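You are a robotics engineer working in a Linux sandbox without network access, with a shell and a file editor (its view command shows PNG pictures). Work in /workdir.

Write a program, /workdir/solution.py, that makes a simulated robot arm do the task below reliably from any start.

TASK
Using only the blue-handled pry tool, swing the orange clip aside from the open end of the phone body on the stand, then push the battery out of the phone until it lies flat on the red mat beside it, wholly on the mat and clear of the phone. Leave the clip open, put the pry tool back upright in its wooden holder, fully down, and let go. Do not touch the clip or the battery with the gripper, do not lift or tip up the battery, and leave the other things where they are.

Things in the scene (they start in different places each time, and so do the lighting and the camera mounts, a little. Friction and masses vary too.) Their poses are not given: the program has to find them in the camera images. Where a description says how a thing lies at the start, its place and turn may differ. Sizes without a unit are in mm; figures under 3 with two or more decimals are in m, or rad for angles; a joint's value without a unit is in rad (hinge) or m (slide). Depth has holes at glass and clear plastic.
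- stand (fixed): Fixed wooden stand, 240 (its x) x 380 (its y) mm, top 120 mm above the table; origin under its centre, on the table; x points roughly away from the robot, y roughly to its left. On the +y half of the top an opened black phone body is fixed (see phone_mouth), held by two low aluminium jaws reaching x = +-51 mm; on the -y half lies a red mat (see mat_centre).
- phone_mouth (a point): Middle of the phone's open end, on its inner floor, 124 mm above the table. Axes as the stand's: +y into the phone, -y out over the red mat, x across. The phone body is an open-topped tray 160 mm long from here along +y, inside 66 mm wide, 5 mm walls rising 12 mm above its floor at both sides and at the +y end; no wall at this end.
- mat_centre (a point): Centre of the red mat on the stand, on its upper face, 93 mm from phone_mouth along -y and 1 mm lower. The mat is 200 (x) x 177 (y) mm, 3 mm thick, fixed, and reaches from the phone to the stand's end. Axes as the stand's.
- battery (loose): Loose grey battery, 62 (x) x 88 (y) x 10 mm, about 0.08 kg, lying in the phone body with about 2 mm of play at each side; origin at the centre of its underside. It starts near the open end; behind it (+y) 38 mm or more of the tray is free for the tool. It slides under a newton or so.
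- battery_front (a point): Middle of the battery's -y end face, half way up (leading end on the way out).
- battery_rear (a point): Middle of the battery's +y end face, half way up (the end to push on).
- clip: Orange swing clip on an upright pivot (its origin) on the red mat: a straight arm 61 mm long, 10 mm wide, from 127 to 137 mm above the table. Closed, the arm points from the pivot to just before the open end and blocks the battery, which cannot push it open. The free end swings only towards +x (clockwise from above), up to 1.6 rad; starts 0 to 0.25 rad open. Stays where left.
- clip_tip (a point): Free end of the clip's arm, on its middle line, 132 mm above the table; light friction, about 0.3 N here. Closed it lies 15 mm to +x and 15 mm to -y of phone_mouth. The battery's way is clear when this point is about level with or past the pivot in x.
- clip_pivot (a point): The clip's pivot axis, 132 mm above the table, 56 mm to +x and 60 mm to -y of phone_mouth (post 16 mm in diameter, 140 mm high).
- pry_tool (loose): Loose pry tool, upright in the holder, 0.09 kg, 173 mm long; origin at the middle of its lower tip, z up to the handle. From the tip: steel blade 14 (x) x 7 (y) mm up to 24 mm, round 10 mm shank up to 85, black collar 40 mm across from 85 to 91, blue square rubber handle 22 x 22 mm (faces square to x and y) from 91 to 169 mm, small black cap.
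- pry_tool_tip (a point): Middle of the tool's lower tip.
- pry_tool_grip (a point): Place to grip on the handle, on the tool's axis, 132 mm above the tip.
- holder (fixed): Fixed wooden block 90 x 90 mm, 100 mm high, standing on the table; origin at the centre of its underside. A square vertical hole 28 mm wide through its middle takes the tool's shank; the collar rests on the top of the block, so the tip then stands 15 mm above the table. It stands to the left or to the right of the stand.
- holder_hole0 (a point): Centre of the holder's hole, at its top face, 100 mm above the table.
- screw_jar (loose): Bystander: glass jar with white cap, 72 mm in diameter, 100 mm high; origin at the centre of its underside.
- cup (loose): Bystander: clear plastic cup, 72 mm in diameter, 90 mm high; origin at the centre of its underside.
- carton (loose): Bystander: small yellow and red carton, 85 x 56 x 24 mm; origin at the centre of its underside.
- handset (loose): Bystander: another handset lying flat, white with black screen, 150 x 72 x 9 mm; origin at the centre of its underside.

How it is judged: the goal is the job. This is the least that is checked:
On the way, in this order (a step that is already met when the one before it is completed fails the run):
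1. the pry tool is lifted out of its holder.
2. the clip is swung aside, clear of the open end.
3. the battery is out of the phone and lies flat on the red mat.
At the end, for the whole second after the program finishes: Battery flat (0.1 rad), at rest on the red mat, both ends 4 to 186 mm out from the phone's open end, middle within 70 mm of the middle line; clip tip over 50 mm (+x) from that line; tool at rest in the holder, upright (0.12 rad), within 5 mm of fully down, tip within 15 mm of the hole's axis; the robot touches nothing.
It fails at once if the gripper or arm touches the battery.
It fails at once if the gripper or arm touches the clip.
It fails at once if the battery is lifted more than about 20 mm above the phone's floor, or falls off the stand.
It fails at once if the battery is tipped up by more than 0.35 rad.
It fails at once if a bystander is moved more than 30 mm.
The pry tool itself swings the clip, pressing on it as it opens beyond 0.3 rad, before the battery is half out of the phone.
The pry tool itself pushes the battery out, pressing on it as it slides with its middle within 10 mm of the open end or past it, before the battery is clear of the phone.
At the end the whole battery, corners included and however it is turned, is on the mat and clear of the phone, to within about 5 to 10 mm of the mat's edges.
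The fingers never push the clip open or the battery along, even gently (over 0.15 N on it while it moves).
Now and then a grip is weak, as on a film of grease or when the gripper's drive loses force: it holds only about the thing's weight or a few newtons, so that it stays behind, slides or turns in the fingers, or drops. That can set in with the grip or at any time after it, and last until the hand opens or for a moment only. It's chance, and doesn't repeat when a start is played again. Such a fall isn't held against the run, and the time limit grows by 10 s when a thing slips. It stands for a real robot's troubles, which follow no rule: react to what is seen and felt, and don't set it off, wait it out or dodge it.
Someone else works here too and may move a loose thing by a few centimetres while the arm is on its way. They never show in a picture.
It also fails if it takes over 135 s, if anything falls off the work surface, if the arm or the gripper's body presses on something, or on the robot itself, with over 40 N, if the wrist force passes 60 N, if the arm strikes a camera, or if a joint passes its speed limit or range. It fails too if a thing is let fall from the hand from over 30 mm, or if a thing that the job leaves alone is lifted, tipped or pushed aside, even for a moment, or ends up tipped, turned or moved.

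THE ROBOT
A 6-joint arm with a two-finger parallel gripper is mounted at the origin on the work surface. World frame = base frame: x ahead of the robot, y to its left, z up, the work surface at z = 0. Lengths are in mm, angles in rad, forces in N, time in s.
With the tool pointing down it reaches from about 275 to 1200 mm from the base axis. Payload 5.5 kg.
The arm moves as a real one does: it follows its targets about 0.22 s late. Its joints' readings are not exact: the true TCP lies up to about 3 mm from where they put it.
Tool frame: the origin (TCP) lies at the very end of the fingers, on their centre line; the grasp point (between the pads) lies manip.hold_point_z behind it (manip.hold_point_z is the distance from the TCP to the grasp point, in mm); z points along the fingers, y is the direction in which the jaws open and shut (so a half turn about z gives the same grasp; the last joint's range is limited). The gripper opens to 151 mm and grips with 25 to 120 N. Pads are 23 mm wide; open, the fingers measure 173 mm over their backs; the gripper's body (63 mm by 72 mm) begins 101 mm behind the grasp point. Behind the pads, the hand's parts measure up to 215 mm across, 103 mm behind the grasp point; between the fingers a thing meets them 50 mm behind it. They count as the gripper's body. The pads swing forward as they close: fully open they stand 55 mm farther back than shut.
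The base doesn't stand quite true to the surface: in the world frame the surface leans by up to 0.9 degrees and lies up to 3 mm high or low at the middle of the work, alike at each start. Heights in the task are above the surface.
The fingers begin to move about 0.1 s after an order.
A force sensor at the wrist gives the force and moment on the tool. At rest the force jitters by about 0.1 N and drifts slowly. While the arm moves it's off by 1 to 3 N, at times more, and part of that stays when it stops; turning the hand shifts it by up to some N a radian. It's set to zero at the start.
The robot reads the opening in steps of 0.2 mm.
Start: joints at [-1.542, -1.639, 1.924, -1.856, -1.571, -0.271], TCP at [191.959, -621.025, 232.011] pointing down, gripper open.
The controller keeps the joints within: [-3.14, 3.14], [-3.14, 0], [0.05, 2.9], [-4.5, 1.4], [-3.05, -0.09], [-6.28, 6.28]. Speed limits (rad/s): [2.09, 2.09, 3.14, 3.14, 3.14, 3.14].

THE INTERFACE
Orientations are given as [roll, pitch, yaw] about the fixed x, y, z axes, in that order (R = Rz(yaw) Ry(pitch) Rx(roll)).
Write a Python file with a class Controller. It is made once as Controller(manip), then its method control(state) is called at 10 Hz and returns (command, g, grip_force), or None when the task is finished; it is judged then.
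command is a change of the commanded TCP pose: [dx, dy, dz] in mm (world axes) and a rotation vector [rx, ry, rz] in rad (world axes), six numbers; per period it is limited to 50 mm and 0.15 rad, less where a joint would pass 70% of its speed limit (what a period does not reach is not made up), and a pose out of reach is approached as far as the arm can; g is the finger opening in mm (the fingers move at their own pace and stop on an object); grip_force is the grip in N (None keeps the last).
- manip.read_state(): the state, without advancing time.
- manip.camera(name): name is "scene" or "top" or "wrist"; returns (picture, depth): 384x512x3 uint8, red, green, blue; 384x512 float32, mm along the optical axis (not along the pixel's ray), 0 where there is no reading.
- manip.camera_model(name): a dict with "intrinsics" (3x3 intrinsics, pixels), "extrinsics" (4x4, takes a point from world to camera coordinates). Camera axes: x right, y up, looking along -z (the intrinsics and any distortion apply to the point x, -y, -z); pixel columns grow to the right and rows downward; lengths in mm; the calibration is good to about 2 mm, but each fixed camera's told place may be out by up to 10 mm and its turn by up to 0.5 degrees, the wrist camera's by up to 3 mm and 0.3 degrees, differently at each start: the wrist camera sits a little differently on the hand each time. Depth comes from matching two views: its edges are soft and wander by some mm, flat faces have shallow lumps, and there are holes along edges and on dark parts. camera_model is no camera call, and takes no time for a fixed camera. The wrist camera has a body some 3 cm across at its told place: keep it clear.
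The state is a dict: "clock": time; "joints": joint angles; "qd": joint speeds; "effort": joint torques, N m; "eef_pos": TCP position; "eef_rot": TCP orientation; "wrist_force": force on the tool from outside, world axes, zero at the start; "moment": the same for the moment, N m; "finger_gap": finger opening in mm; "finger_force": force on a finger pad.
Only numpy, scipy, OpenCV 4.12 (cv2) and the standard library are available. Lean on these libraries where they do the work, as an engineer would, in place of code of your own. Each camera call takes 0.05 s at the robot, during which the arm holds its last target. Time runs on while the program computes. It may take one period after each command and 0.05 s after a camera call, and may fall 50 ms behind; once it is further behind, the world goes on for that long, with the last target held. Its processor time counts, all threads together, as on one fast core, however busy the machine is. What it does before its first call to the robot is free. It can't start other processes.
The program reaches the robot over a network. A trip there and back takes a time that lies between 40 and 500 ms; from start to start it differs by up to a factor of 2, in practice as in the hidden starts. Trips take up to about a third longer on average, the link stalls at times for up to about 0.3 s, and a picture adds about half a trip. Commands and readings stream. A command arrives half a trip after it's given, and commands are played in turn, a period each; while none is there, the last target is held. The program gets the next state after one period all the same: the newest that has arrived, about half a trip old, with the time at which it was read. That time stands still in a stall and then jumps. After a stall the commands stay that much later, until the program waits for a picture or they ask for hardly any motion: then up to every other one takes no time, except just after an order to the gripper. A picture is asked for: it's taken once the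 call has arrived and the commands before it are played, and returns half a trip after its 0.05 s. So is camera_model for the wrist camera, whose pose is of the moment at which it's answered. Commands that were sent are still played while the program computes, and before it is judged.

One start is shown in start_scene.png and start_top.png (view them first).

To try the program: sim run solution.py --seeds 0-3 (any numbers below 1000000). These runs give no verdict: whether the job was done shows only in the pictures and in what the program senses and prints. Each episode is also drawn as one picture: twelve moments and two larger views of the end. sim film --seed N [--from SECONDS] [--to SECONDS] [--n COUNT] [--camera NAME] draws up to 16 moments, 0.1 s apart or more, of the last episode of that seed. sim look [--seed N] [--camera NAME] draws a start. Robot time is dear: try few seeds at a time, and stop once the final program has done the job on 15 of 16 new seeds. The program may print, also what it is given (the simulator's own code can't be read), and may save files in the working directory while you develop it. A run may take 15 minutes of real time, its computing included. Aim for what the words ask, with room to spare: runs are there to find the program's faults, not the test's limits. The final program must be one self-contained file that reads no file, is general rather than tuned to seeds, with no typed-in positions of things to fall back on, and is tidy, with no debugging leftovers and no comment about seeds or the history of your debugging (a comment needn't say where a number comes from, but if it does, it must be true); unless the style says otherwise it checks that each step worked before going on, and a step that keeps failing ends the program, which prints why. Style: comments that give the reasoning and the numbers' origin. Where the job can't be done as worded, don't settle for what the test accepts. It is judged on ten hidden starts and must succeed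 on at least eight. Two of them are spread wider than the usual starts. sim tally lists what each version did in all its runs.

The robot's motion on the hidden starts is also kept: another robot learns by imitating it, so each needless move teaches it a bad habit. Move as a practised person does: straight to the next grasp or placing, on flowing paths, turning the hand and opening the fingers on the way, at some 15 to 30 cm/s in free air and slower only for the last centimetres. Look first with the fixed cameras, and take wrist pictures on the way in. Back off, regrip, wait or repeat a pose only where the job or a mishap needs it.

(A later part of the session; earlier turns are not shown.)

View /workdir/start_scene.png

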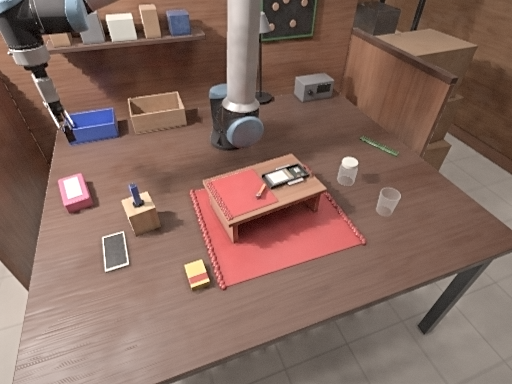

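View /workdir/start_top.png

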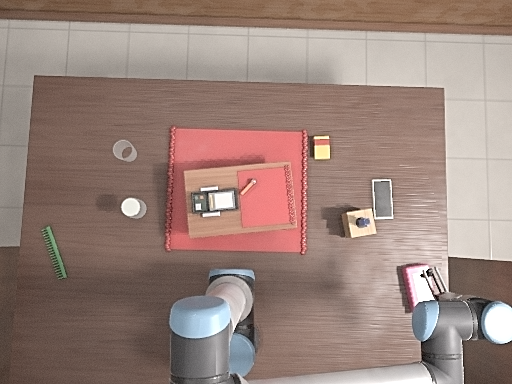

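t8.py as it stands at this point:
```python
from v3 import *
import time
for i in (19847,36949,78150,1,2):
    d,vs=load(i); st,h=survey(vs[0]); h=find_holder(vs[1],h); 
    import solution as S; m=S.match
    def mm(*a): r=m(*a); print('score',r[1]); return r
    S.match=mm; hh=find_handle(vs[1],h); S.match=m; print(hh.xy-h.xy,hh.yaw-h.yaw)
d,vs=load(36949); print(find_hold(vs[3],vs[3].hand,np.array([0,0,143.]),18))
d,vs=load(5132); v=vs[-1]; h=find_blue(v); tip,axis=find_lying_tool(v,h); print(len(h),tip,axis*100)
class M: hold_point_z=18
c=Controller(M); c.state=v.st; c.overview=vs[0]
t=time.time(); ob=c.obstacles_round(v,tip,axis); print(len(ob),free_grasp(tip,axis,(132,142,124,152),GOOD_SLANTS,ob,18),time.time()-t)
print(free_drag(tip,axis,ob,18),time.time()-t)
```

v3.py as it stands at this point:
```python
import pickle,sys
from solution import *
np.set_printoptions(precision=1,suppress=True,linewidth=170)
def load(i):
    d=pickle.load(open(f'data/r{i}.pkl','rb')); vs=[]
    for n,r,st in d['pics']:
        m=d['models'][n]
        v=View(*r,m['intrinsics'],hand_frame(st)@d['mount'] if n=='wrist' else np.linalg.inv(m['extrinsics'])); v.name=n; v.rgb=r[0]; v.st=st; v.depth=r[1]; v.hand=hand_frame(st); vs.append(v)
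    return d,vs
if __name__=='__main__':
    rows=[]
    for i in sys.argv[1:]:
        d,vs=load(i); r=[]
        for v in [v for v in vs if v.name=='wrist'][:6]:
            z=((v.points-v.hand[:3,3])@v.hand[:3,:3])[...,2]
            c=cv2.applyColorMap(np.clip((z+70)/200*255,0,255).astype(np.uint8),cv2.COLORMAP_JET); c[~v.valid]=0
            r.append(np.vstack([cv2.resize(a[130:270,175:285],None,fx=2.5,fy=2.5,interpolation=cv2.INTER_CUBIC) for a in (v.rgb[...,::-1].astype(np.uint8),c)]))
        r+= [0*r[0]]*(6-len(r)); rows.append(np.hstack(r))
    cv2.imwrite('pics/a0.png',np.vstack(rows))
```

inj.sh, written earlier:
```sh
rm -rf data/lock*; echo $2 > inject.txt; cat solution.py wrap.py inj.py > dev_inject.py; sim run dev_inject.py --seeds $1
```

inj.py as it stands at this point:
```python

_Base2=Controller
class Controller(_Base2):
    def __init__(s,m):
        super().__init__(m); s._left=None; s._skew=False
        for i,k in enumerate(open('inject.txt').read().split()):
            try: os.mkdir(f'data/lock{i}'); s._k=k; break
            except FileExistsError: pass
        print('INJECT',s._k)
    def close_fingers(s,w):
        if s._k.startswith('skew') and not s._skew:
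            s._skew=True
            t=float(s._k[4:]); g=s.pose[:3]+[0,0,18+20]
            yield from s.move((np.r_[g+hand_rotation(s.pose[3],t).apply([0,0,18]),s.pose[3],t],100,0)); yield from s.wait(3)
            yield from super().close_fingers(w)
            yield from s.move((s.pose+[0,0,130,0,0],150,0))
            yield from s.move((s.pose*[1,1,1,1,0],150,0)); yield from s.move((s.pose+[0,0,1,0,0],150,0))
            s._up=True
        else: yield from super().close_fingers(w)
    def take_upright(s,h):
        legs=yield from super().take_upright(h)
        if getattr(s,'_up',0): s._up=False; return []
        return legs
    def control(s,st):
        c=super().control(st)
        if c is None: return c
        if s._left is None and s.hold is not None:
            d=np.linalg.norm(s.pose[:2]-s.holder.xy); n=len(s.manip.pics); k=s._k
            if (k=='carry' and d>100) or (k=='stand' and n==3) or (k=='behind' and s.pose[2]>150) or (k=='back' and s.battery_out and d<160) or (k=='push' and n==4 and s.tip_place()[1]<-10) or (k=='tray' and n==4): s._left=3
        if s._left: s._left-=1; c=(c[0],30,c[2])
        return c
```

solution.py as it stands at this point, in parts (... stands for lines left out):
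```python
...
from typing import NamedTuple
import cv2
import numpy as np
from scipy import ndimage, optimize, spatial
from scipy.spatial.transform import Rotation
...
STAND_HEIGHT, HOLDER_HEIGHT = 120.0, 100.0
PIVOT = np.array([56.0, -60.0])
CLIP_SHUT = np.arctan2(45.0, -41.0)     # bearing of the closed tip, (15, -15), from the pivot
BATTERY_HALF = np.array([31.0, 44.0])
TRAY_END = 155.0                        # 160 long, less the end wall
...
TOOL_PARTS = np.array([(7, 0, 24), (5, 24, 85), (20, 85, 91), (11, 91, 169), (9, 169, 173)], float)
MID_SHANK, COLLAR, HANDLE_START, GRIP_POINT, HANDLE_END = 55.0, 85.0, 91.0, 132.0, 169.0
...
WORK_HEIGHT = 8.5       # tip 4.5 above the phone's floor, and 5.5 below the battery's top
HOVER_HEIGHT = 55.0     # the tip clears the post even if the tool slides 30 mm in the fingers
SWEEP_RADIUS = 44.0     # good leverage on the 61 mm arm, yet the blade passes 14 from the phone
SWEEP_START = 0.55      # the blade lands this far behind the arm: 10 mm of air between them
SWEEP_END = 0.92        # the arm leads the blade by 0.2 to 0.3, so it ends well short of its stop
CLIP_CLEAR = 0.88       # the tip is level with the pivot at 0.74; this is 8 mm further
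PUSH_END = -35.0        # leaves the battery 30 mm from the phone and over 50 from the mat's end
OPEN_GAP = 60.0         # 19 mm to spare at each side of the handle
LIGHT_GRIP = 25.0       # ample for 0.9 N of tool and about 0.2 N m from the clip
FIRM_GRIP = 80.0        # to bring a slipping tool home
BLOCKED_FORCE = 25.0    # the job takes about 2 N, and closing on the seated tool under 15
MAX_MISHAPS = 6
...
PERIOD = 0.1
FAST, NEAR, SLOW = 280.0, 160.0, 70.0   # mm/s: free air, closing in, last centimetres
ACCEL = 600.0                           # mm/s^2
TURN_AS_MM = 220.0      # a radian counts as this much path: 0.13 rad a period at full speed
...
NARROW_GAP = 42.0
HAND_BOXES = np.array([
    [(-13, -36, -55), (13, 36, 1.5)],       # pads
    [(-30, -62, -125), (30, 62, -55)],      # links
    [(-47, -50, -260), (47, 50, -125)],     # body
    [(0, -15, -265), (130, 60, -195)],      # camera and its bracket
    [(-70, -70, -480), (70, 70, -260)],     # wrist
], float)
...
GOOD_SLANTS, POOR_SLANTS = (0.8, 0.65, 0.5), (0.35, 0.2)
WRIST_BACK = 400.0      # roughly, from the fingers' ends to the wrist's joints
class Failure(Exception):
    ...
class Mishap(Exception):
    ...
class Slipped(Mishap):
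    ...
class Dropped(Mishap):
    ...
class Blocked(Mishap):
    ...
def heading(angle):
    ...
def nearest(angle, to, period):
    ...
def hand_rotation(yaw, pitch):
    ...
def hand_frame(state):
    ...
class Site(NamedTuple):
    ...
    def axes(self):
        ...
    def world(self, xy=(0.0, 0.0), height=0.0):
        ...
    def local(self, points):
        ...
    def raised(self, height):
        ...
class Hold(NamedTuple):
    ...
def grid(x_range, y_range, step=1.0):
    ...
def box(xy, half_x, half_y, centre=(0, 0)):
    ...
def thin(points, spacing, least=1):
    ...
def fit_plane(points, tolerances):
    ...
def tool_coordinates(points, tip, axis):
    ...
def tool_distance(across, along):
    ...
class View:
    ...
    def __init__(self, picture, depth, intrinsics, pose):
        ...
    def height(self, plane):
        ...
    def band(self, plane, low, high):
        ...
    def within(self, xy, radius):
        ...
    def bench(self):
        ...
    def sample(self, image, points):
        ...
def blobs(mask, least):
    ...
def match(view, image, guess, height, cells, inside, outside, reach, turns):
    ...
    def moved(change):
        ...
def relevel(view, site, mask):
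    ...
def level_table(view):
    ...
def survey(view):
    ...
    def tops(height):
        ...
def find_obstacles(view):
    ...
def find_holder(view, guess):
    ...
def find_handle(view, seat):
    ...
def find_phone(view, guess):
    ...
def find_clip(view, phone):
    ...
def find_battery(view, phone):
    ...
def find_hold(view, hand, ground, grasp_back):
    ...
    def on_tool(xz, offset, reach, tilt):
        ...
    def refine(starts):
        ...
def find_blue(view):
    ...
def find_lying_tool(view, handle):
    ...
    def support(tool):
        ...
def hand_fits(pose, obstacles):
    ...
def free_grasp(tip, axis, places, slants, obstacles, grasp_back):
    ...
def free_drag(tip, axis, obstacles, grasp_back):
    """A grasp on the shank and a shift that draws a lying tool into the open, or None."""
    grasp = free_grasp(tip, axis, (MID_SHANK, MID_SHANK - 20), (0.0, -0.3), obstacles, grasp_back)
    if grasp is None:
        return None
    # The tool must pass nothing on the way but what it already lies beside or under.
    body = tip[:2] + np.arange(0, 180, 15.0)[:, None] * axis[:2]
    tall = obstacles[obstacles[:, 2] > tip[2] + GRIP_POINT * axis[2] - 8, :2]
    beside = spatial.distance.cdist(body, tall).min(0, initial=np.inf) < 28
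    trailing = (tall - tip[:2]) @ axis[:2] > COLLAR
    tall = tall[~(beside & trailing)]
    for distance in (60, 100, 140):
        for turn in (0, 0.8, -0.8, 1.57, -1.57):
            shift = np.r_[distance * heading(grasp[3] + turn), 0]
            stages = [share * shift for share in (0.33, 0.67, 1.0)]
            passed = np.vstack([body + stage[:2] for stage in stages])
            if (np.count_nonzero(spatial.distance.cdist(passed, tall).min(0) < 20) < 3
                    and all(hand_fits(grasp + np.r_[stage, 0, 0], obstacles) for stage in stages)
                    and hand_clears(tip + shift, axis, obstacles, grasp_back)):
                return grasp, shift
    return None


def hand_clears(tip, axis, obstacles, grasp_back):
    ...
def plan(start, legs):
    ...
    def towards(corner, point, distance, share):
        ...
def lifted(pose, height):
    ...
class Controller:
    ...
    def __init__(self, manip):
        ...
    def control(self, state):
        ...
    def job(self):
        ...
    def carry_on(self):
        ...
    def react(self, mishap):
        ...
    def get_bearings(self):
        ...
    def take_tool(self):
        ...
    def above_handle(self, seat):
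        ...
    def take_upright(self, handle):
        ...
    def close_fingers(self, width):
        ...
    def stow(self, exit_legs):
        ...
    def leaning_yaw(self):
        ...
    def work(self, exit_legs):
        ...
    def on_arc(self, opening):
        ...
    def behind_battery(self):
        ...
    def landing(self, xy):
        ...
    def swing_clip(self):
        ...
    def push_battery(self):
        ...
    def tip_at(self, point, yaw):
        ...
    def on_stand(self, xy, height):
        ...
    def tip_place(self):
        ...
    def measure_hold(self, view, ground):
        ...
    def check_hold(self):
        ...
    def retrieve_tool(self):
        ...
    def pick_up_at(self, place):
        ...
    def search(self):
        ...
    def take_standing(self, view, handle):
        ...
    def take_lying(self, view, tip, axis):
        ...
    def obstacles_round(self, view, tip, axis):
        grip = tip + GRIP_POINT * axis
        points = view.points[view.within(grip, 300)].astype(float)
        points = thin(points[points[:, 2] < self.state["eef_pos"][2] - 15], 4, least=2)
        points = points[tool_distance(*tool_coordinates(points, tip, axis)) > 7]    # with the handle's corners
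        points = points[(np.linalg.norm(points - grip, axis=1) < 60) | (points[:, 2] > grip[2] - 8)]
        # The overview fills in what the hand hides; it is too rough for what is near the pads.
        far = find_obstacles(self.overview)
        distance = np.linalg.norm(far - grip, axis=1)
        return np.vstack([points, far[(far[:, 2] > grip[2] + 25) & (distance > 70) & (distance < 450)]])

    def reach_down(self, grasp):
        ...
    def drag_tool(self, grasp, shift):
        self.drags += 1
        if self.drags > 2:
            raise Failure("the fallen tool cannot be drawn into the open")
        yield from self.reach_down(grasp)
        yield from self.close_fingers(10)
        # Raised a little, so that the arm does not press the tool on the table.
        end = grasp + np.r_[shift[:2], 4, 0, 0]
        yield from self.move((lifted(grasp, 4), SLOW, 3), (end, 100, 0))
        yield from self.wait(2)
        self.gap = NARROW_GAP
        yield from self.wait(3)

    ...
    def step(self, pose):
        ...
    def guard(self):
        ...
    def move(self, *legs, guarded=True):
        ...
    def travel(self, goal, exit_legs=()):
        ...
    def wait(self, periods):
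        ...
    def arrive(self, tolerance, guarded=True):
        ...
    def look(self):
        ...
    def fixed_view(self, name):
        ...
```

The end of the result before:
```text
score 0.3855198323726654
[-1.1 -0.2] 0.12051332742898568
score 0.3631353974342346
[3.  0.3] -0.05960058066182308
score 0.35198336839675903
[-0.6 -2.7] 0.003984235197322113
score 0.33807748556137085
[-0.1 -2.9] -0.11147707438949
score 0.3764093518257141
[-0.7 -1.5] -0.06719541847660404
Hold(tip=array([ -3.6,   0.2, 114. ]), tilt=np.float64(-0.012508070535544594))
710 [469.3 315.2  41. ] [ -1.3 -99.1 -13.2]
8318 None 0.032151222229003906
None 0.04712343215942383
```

```bash
cd /workdir; cat >> t8.py <<'E'
def dbg(pose,ob):
    R=hand_rotation(*pose[3:])
    for drop in (0,45):
        L=R.inv().apply(ob-[0,0,drop]-pose[:3])[:,None]; ins=((L>HAND_BOXES[:,0])&(L<HAND_BOXES[:,1])).all(-1); print(drop,ins.sum(0),ob[ins.any(1)][:6].tolist())
dbg(np.r_[tip+55*axis+[0,0,5-18],np.pi/2,0],ob)
print(free_grasp(tip,axis,(55,35),(0,-.3),ob,18))
im=np.zeros((700,700,3),np.uint8)
for p in ob[np.argsort(ob[:,2])]:
    cv2.circle(im,(int(350-(p[1]-250)*1.5),int(350-(p[0]-470)*1.5)),2,cv2.applyColorMap(np.uint8([[np.clip(p[2]*2,0,255)]]),cv2.COLORMAP_JET)[0,0].tolist(),-1)
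cv2.imwrite('pics/a0.png',im)
E
python3 t8.py | tail -3
```

View /workdir/pics/a0.png

```text
0 [6 0 1 0 0] [[456.50696818033856, 252.36153666178384, 19.330787022908527], [468.0974426269531, 255.9292449951172, 20.156102657318115], [466.75054931640625, 260.7108154296875, 20.079944610595703], [457.29107666015625, 255.54308064778647, 22.980173746744793], [457.50531005859375, 258.6269836425781, 23.982510566711426], [458.5923614501953, 267.4501190185547, 22.801172256469727]]
45 [0 1 0 0 0] [[441.8726043701172, 231.79835510253906, 157.23894500732422]]
[468.8 280.5  26.4   1.6  -0. ]
```

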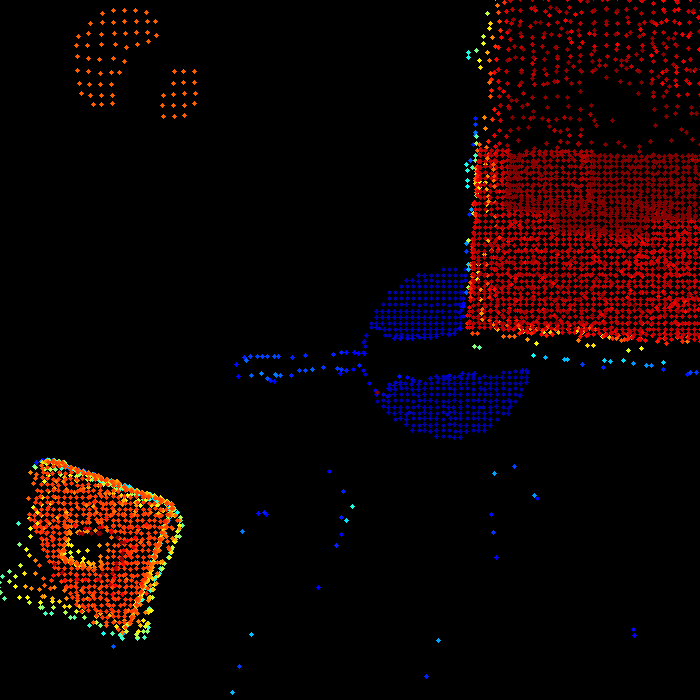

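```bash
cd /workdir; python3 - <<'E'
s=open('solution.py').read()
def between(a,b,new):
    global s
    i=s.index(a); j=s.index(b,i); s=s[:i]+new+s[j:]
between("        points = view.points[view.within(grip, 300)]","        points = points[(np.linalg.norm(points - grip",'''        # Pixels on a depth edge float between the two surfaces.
        steady = ndimage.morphological_gradient(view.points[..., 2], 3) < 12
        points = view.points[steady & view.within(grip, 300)].astype(float)
        points = thin(points[points[:, 2] < self.state["eef_pos"][2] - 15], 4, least=2)
        # Leave out the tool itself, with its handle's corners and the blur round its shank.
        across, along = tool_coordinates(points, tip, axis)
        shank = (across < 22) & (along > -15) & (along < COLLAR)
        points = points[(tool_distance(across, along) > 7) & ~shank]
''')
open('solution.py','w').write(s)
E
python3 t8.py | tail -5
```

```text
7852 None 0.04403543472290039
(array([468.5, 260.7,  20.7,   1.6,  -0. ]), array([-60. ,   0.9,   0. ])) 0.05968451499938965
0 [0 0 0 0 0] []
45 [0 0 0 0 0] []
[468.5 260.7  20.7   1.6  -0. ]
```

```bash
cd /workdir; sed -i 's/s._left=3/s._left=6/; s/c=(c\[0\],30,c\[2\])/c=(c[0],34,c[2])/' inj.py; bash inj.sh 6 carry; bash inj.sh 10-12 "stand back push"
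```

```text
seed 6: ran (17.98 s, 0.1 s of it while the program computed)
  peaks (forces smoothed over 0.04 s; joint_speed as a share of its limit): {'wrist_N': 11.52, 'joint_speed': 0.52}
  printed:
    INJECT carry
    At 11.0 s: the tool has left the fingers
    Stopped: the tool has fallen where the fingers have no room to take it
    saved r81487 clip 0.00 bat None
    [0.71, 0.34]
    []
seed 6 drawn, picture: /workdir/pics/film_16_6.png
1 run
seed 10: ran (38.32 s, 0.47 s of it while the program computed)
  peaks (forces smoothed over 0.04 s; joint_speed as a share of its limit): {'wrist_N': 11.29, 'joint_speed': 0.52}
  printed:
    INJECT back
    At 18.1 s: the tool has left the fingers
    At 19.6 s: the tool is not standing in its holder
    Done: clip open, battery on the mat, tool in its holder.
    saved r13587 clip 1.10 bat [[29.0, -35.0], [30.0, -123.0], [-32.0, -123.0], [-33.0, -35.0]]
    [0.69, 0.35, 0.85, 0.96, 0.68, 0.95, 0.84, 0.89, 0.72, 0.74, 0.37]
    [([1.5, -1.6, 115.7], 0.021), ([0.0, -1.6, 115.6], 0.01), ([-0.1, -1.8, 115.6], 0.008), ([100.6, -1.1, 68.6], 0.903)]
seed 11: ran (28.03 s, 0.47 s of it while the program computed)
  peaks (forces smoothed over 0.04 s; joint_speed as a share of its limit): {'wrist_N': 11.3, 'joint_speed': 0.25}
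  printed:
    INJECT push
    Done: clip open, battery on the mat, tool in its holder.
    saved r5945 clip 1.16 bat [[31.0, -49.0], [31.0, -137.0], [-31.0, -137.0], [-31.0, -49.0]]
    [0.74, 0.4, 0.86, 0.96, 0.69, 0.94, 0.84, 0.94, 0.59, 0.35]
    [([-1.5, 2.7, 116.0], -0.001), ([-0.8, 2.7, 116.0], 0.005), ([-2.2, -5.0, 126.2], -0.012), ([-1.5, 3.2, 123.5], -0.005)]
seed 12: ran (43.51 s, 0.62 s of it while the program computed)
  peaks (forces smoothed over 0.04 s; joint_speed as a share of its limit): {'wrist_N': 24.8, 'joint_speed': 0.27}
  printed:
    INJECT stand
    At 11.0 s: 26 N at the wrist
    At 13.7 s: the tool has slipped (tip 46 mm off, tilt -0.22)
    Done: clip open, battery on the mat, tool in its holder.
    saved r13764 clip 1.18 bat [[30.0, -36.0], [26.0, -124.0], [-36.0, -121.0], [-32.0, -33.0]]
    [0.65, 0.38, 0.81, 0.95, 0.45, 0.66, 0.36, 0.81, 0.94, 0.67, 0.93, 0.86, 0.87, 0.61, 0.36]
    [([-1.8, 0.6, 115.9], -0.001), ([-45.7, -1.1, 122.6], -0.221), ([-44.7, -0.9, 123.3], -0.215), ([-4.2, 0.4, 115.9], -0.017), ([-1.7, -0.1, 116.0], -0.0), ([-2.2, 0.0, 116.1], -0.004), ([-2.9, 0.6, 116.0], -0.009)]
seed 10 drawn, picture: /workdir/pics/film_19_10.png
seed 11 drawn, picture: /workdir/pics/film_19_11.png
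seed 12 drawn, picture: /workdir/pics/film_19_12.png
3 run
```

View /workdir/pics/film_19_10.png

View /workdir/pics/film_16_6.png

```bash
cd /workdir; sed -i 's/load(5132)/load(81487)/' t8.py; python3 t8.py | tail -6
```

View /workdir/pics/a0.png

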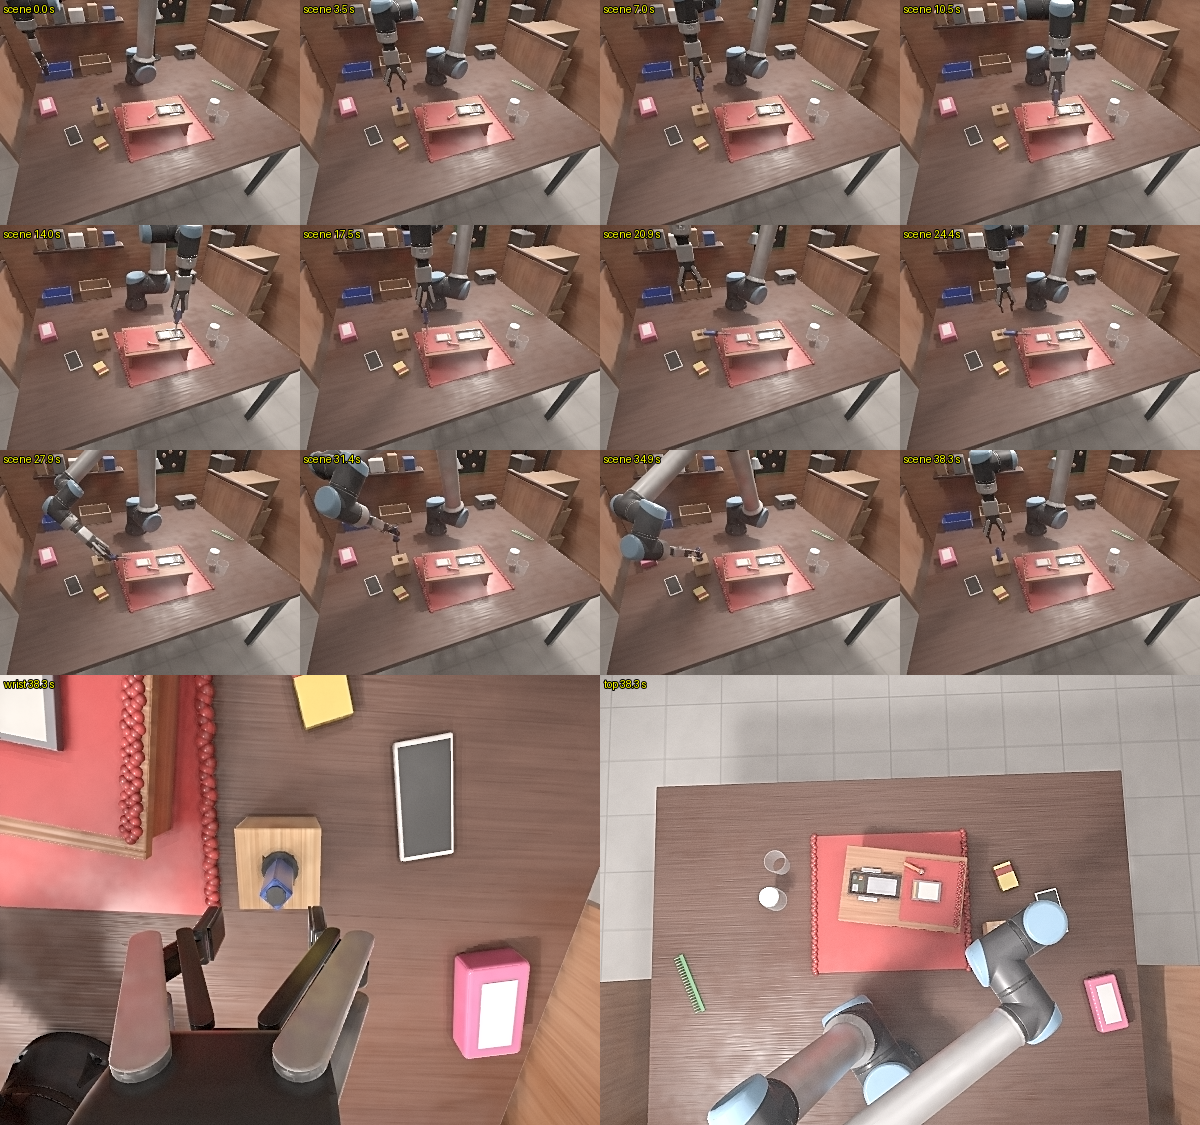

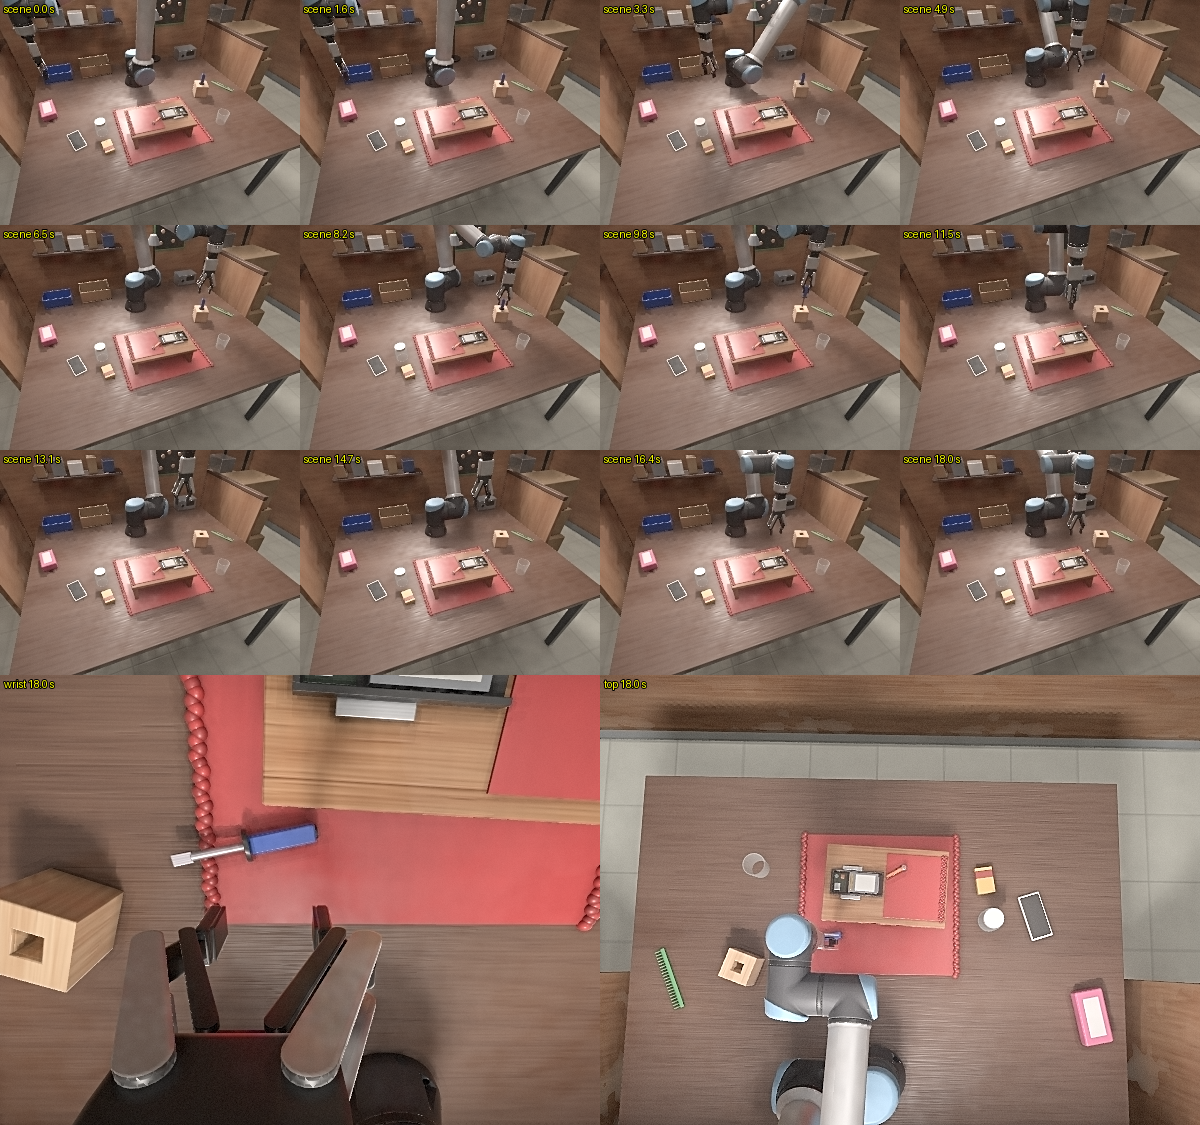

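```text
938 [415.5 286.2  37.7] [ 17.3 -97.6 -13.4]
7736 None 0.04603886604309082
None 0.06055092811584473
0 [0 0 0 0 0] []
45 [0 0 0 0 0] []
[425.  232.5  17.3   1.7  -0. ]
```

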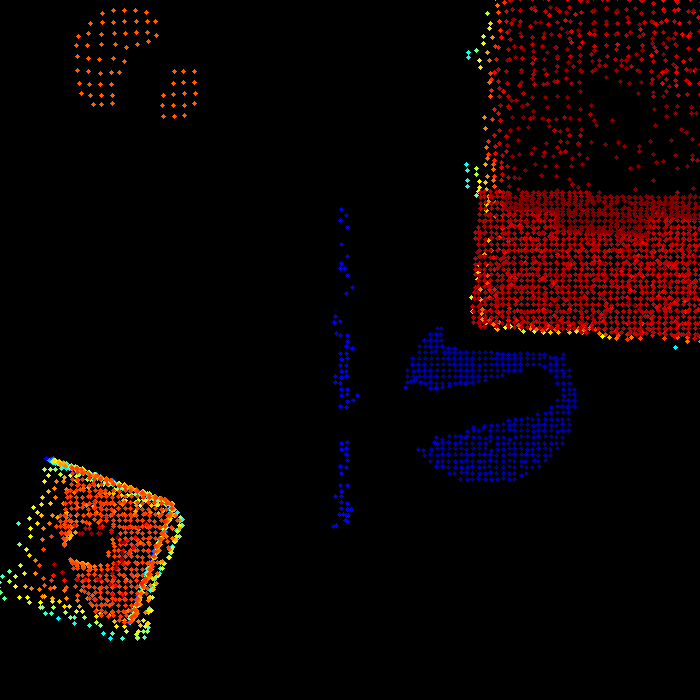

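```bash
cd /workdir; python3 - <<'E'
s=open('solution.py').read()
def rep(a,b):
    global s
    assert s.count(a)==1,a
    s=s.replace(a,b)
rep("tip[2] + GRIP_POINT * axis[2] - 8, :2]","tip[2] + GRIP_POINT * axis[2] + 3, :2]")
rep("# The tool must pass nothing on the way but what it already lies beside or under.","# Carried just off the table, it must pass nothing but what it already lies beside or under.")
rep('''        # Raised a little, so that the arm does not press the tool on the table.
        end = grasp + np.r_[shift[:2], 4, 0, 0]
        yield from self.move((lifted(grasp, 4), SLOW, 3), (end, 100, 0))
''','''        # Over anything flat, and down again short of pressing the tool on the table.
        end = grasp + np.r_[shift, 0, 0]
        yield from self.move((lifted(grasp, 22), SLOW, 8), (lifted(end, 22), 100, 8), (lifted(end, 5), SLOW, 0))
''')
open('solution.py','w').write(s)
E
python3 t8.py | tail -5; python3 v3.py 5945; cat > t7.py <<'E'
from v3 import *
import solution as S
ls=optimize.least_squares
def w(*a,**k):
    r=ls(*a,**k); print('   ',a[1],r.x*[1,1,100],round(r.cost,1),r.nfev,len(r.fun),np.mean(abs(r.fun)<2)); return r
S.optimize.least_squares=w
d,vs=load(5945)
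for k in (4,5): print(vs[k].st['finger_gap'],vs[k].st['wrist_force'],find_hold(vs[k],vs[k].hand,np.array([0,0,143.]),18))
E
python3 t7.py
```

View /workdir/pics/a0.png

```text
7736 None 0.04081559181213379
(array([425. , 232.5,  17.3,   1.7,  -0. ]), array([-49.7,  33.7,   0. ])) 0.05002403259277344
0 [0 0 0 0 0] []
45 [0 0 0 0 0] []
[425.  232.5  17.3   1.7  -0. ]
    [  0. 140.  -0.] [ -0.5 140.7  -0.9] 12.0 6 59 0.8813559322033898
    [  0. 146.  -0.] [ -0.4 144.2  -1.2] 7.2 6 59 1.0
    [  0.  140.   -0.1] [ -0.5 140.7  -0.9] 12.0 7 59 0.8813559322033898
    [ -0.4 140.2  -0. ] [ -0.5 140.7  -0.9] 12.0 4 59 0.8813559322033898
    [ -0.4 144.2  -0. ] [ -0.4 144.2  -1.2] 7.2 2 59 1.0
    [ -0.4 148.2  -0. ] [ -0.5 140.7  -0.9] 12.0 7 59 0.8813559322033898
28.608 [1.5 4.9 3.8] Hold(tip=array([ -2.2,  -5. , 126.2]), tilt=np.float64(-0.012430462702935354))
    [  0. 140.  -0.] [ -0.8 141.5  -0.5] 7.9 9 67 0.9701492537313433
    [  0.  140.   -0.1] [ -0.8 141.5  -0.5] 7.9 7 67 0.9701492537313433
    [  0. 134.  -0.] [ -0.9 138.5  -0.7] 12.6 11 67 0.9402985074626866
    [ -0.8 137.5  -0. ] [ -0.9 138.5  -0.7] 12.6 6 67 0.9402985074626866
    [ -0.8 141.5  -0. ] [ -0.8 141.5  -0.5] 7.9 2 67 0.9701492537313433
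    [ -0.8 145.5  -0. ] [ -0.9 138.5  -0.7] 12.6 7 67 0.9402985074626866
20.928 [ 0.1  0.3 -0.8] Hold(tip=array([ -1.5,   3.2, 123.5]), tilt=np.float64(-0.005039730034084301))
```

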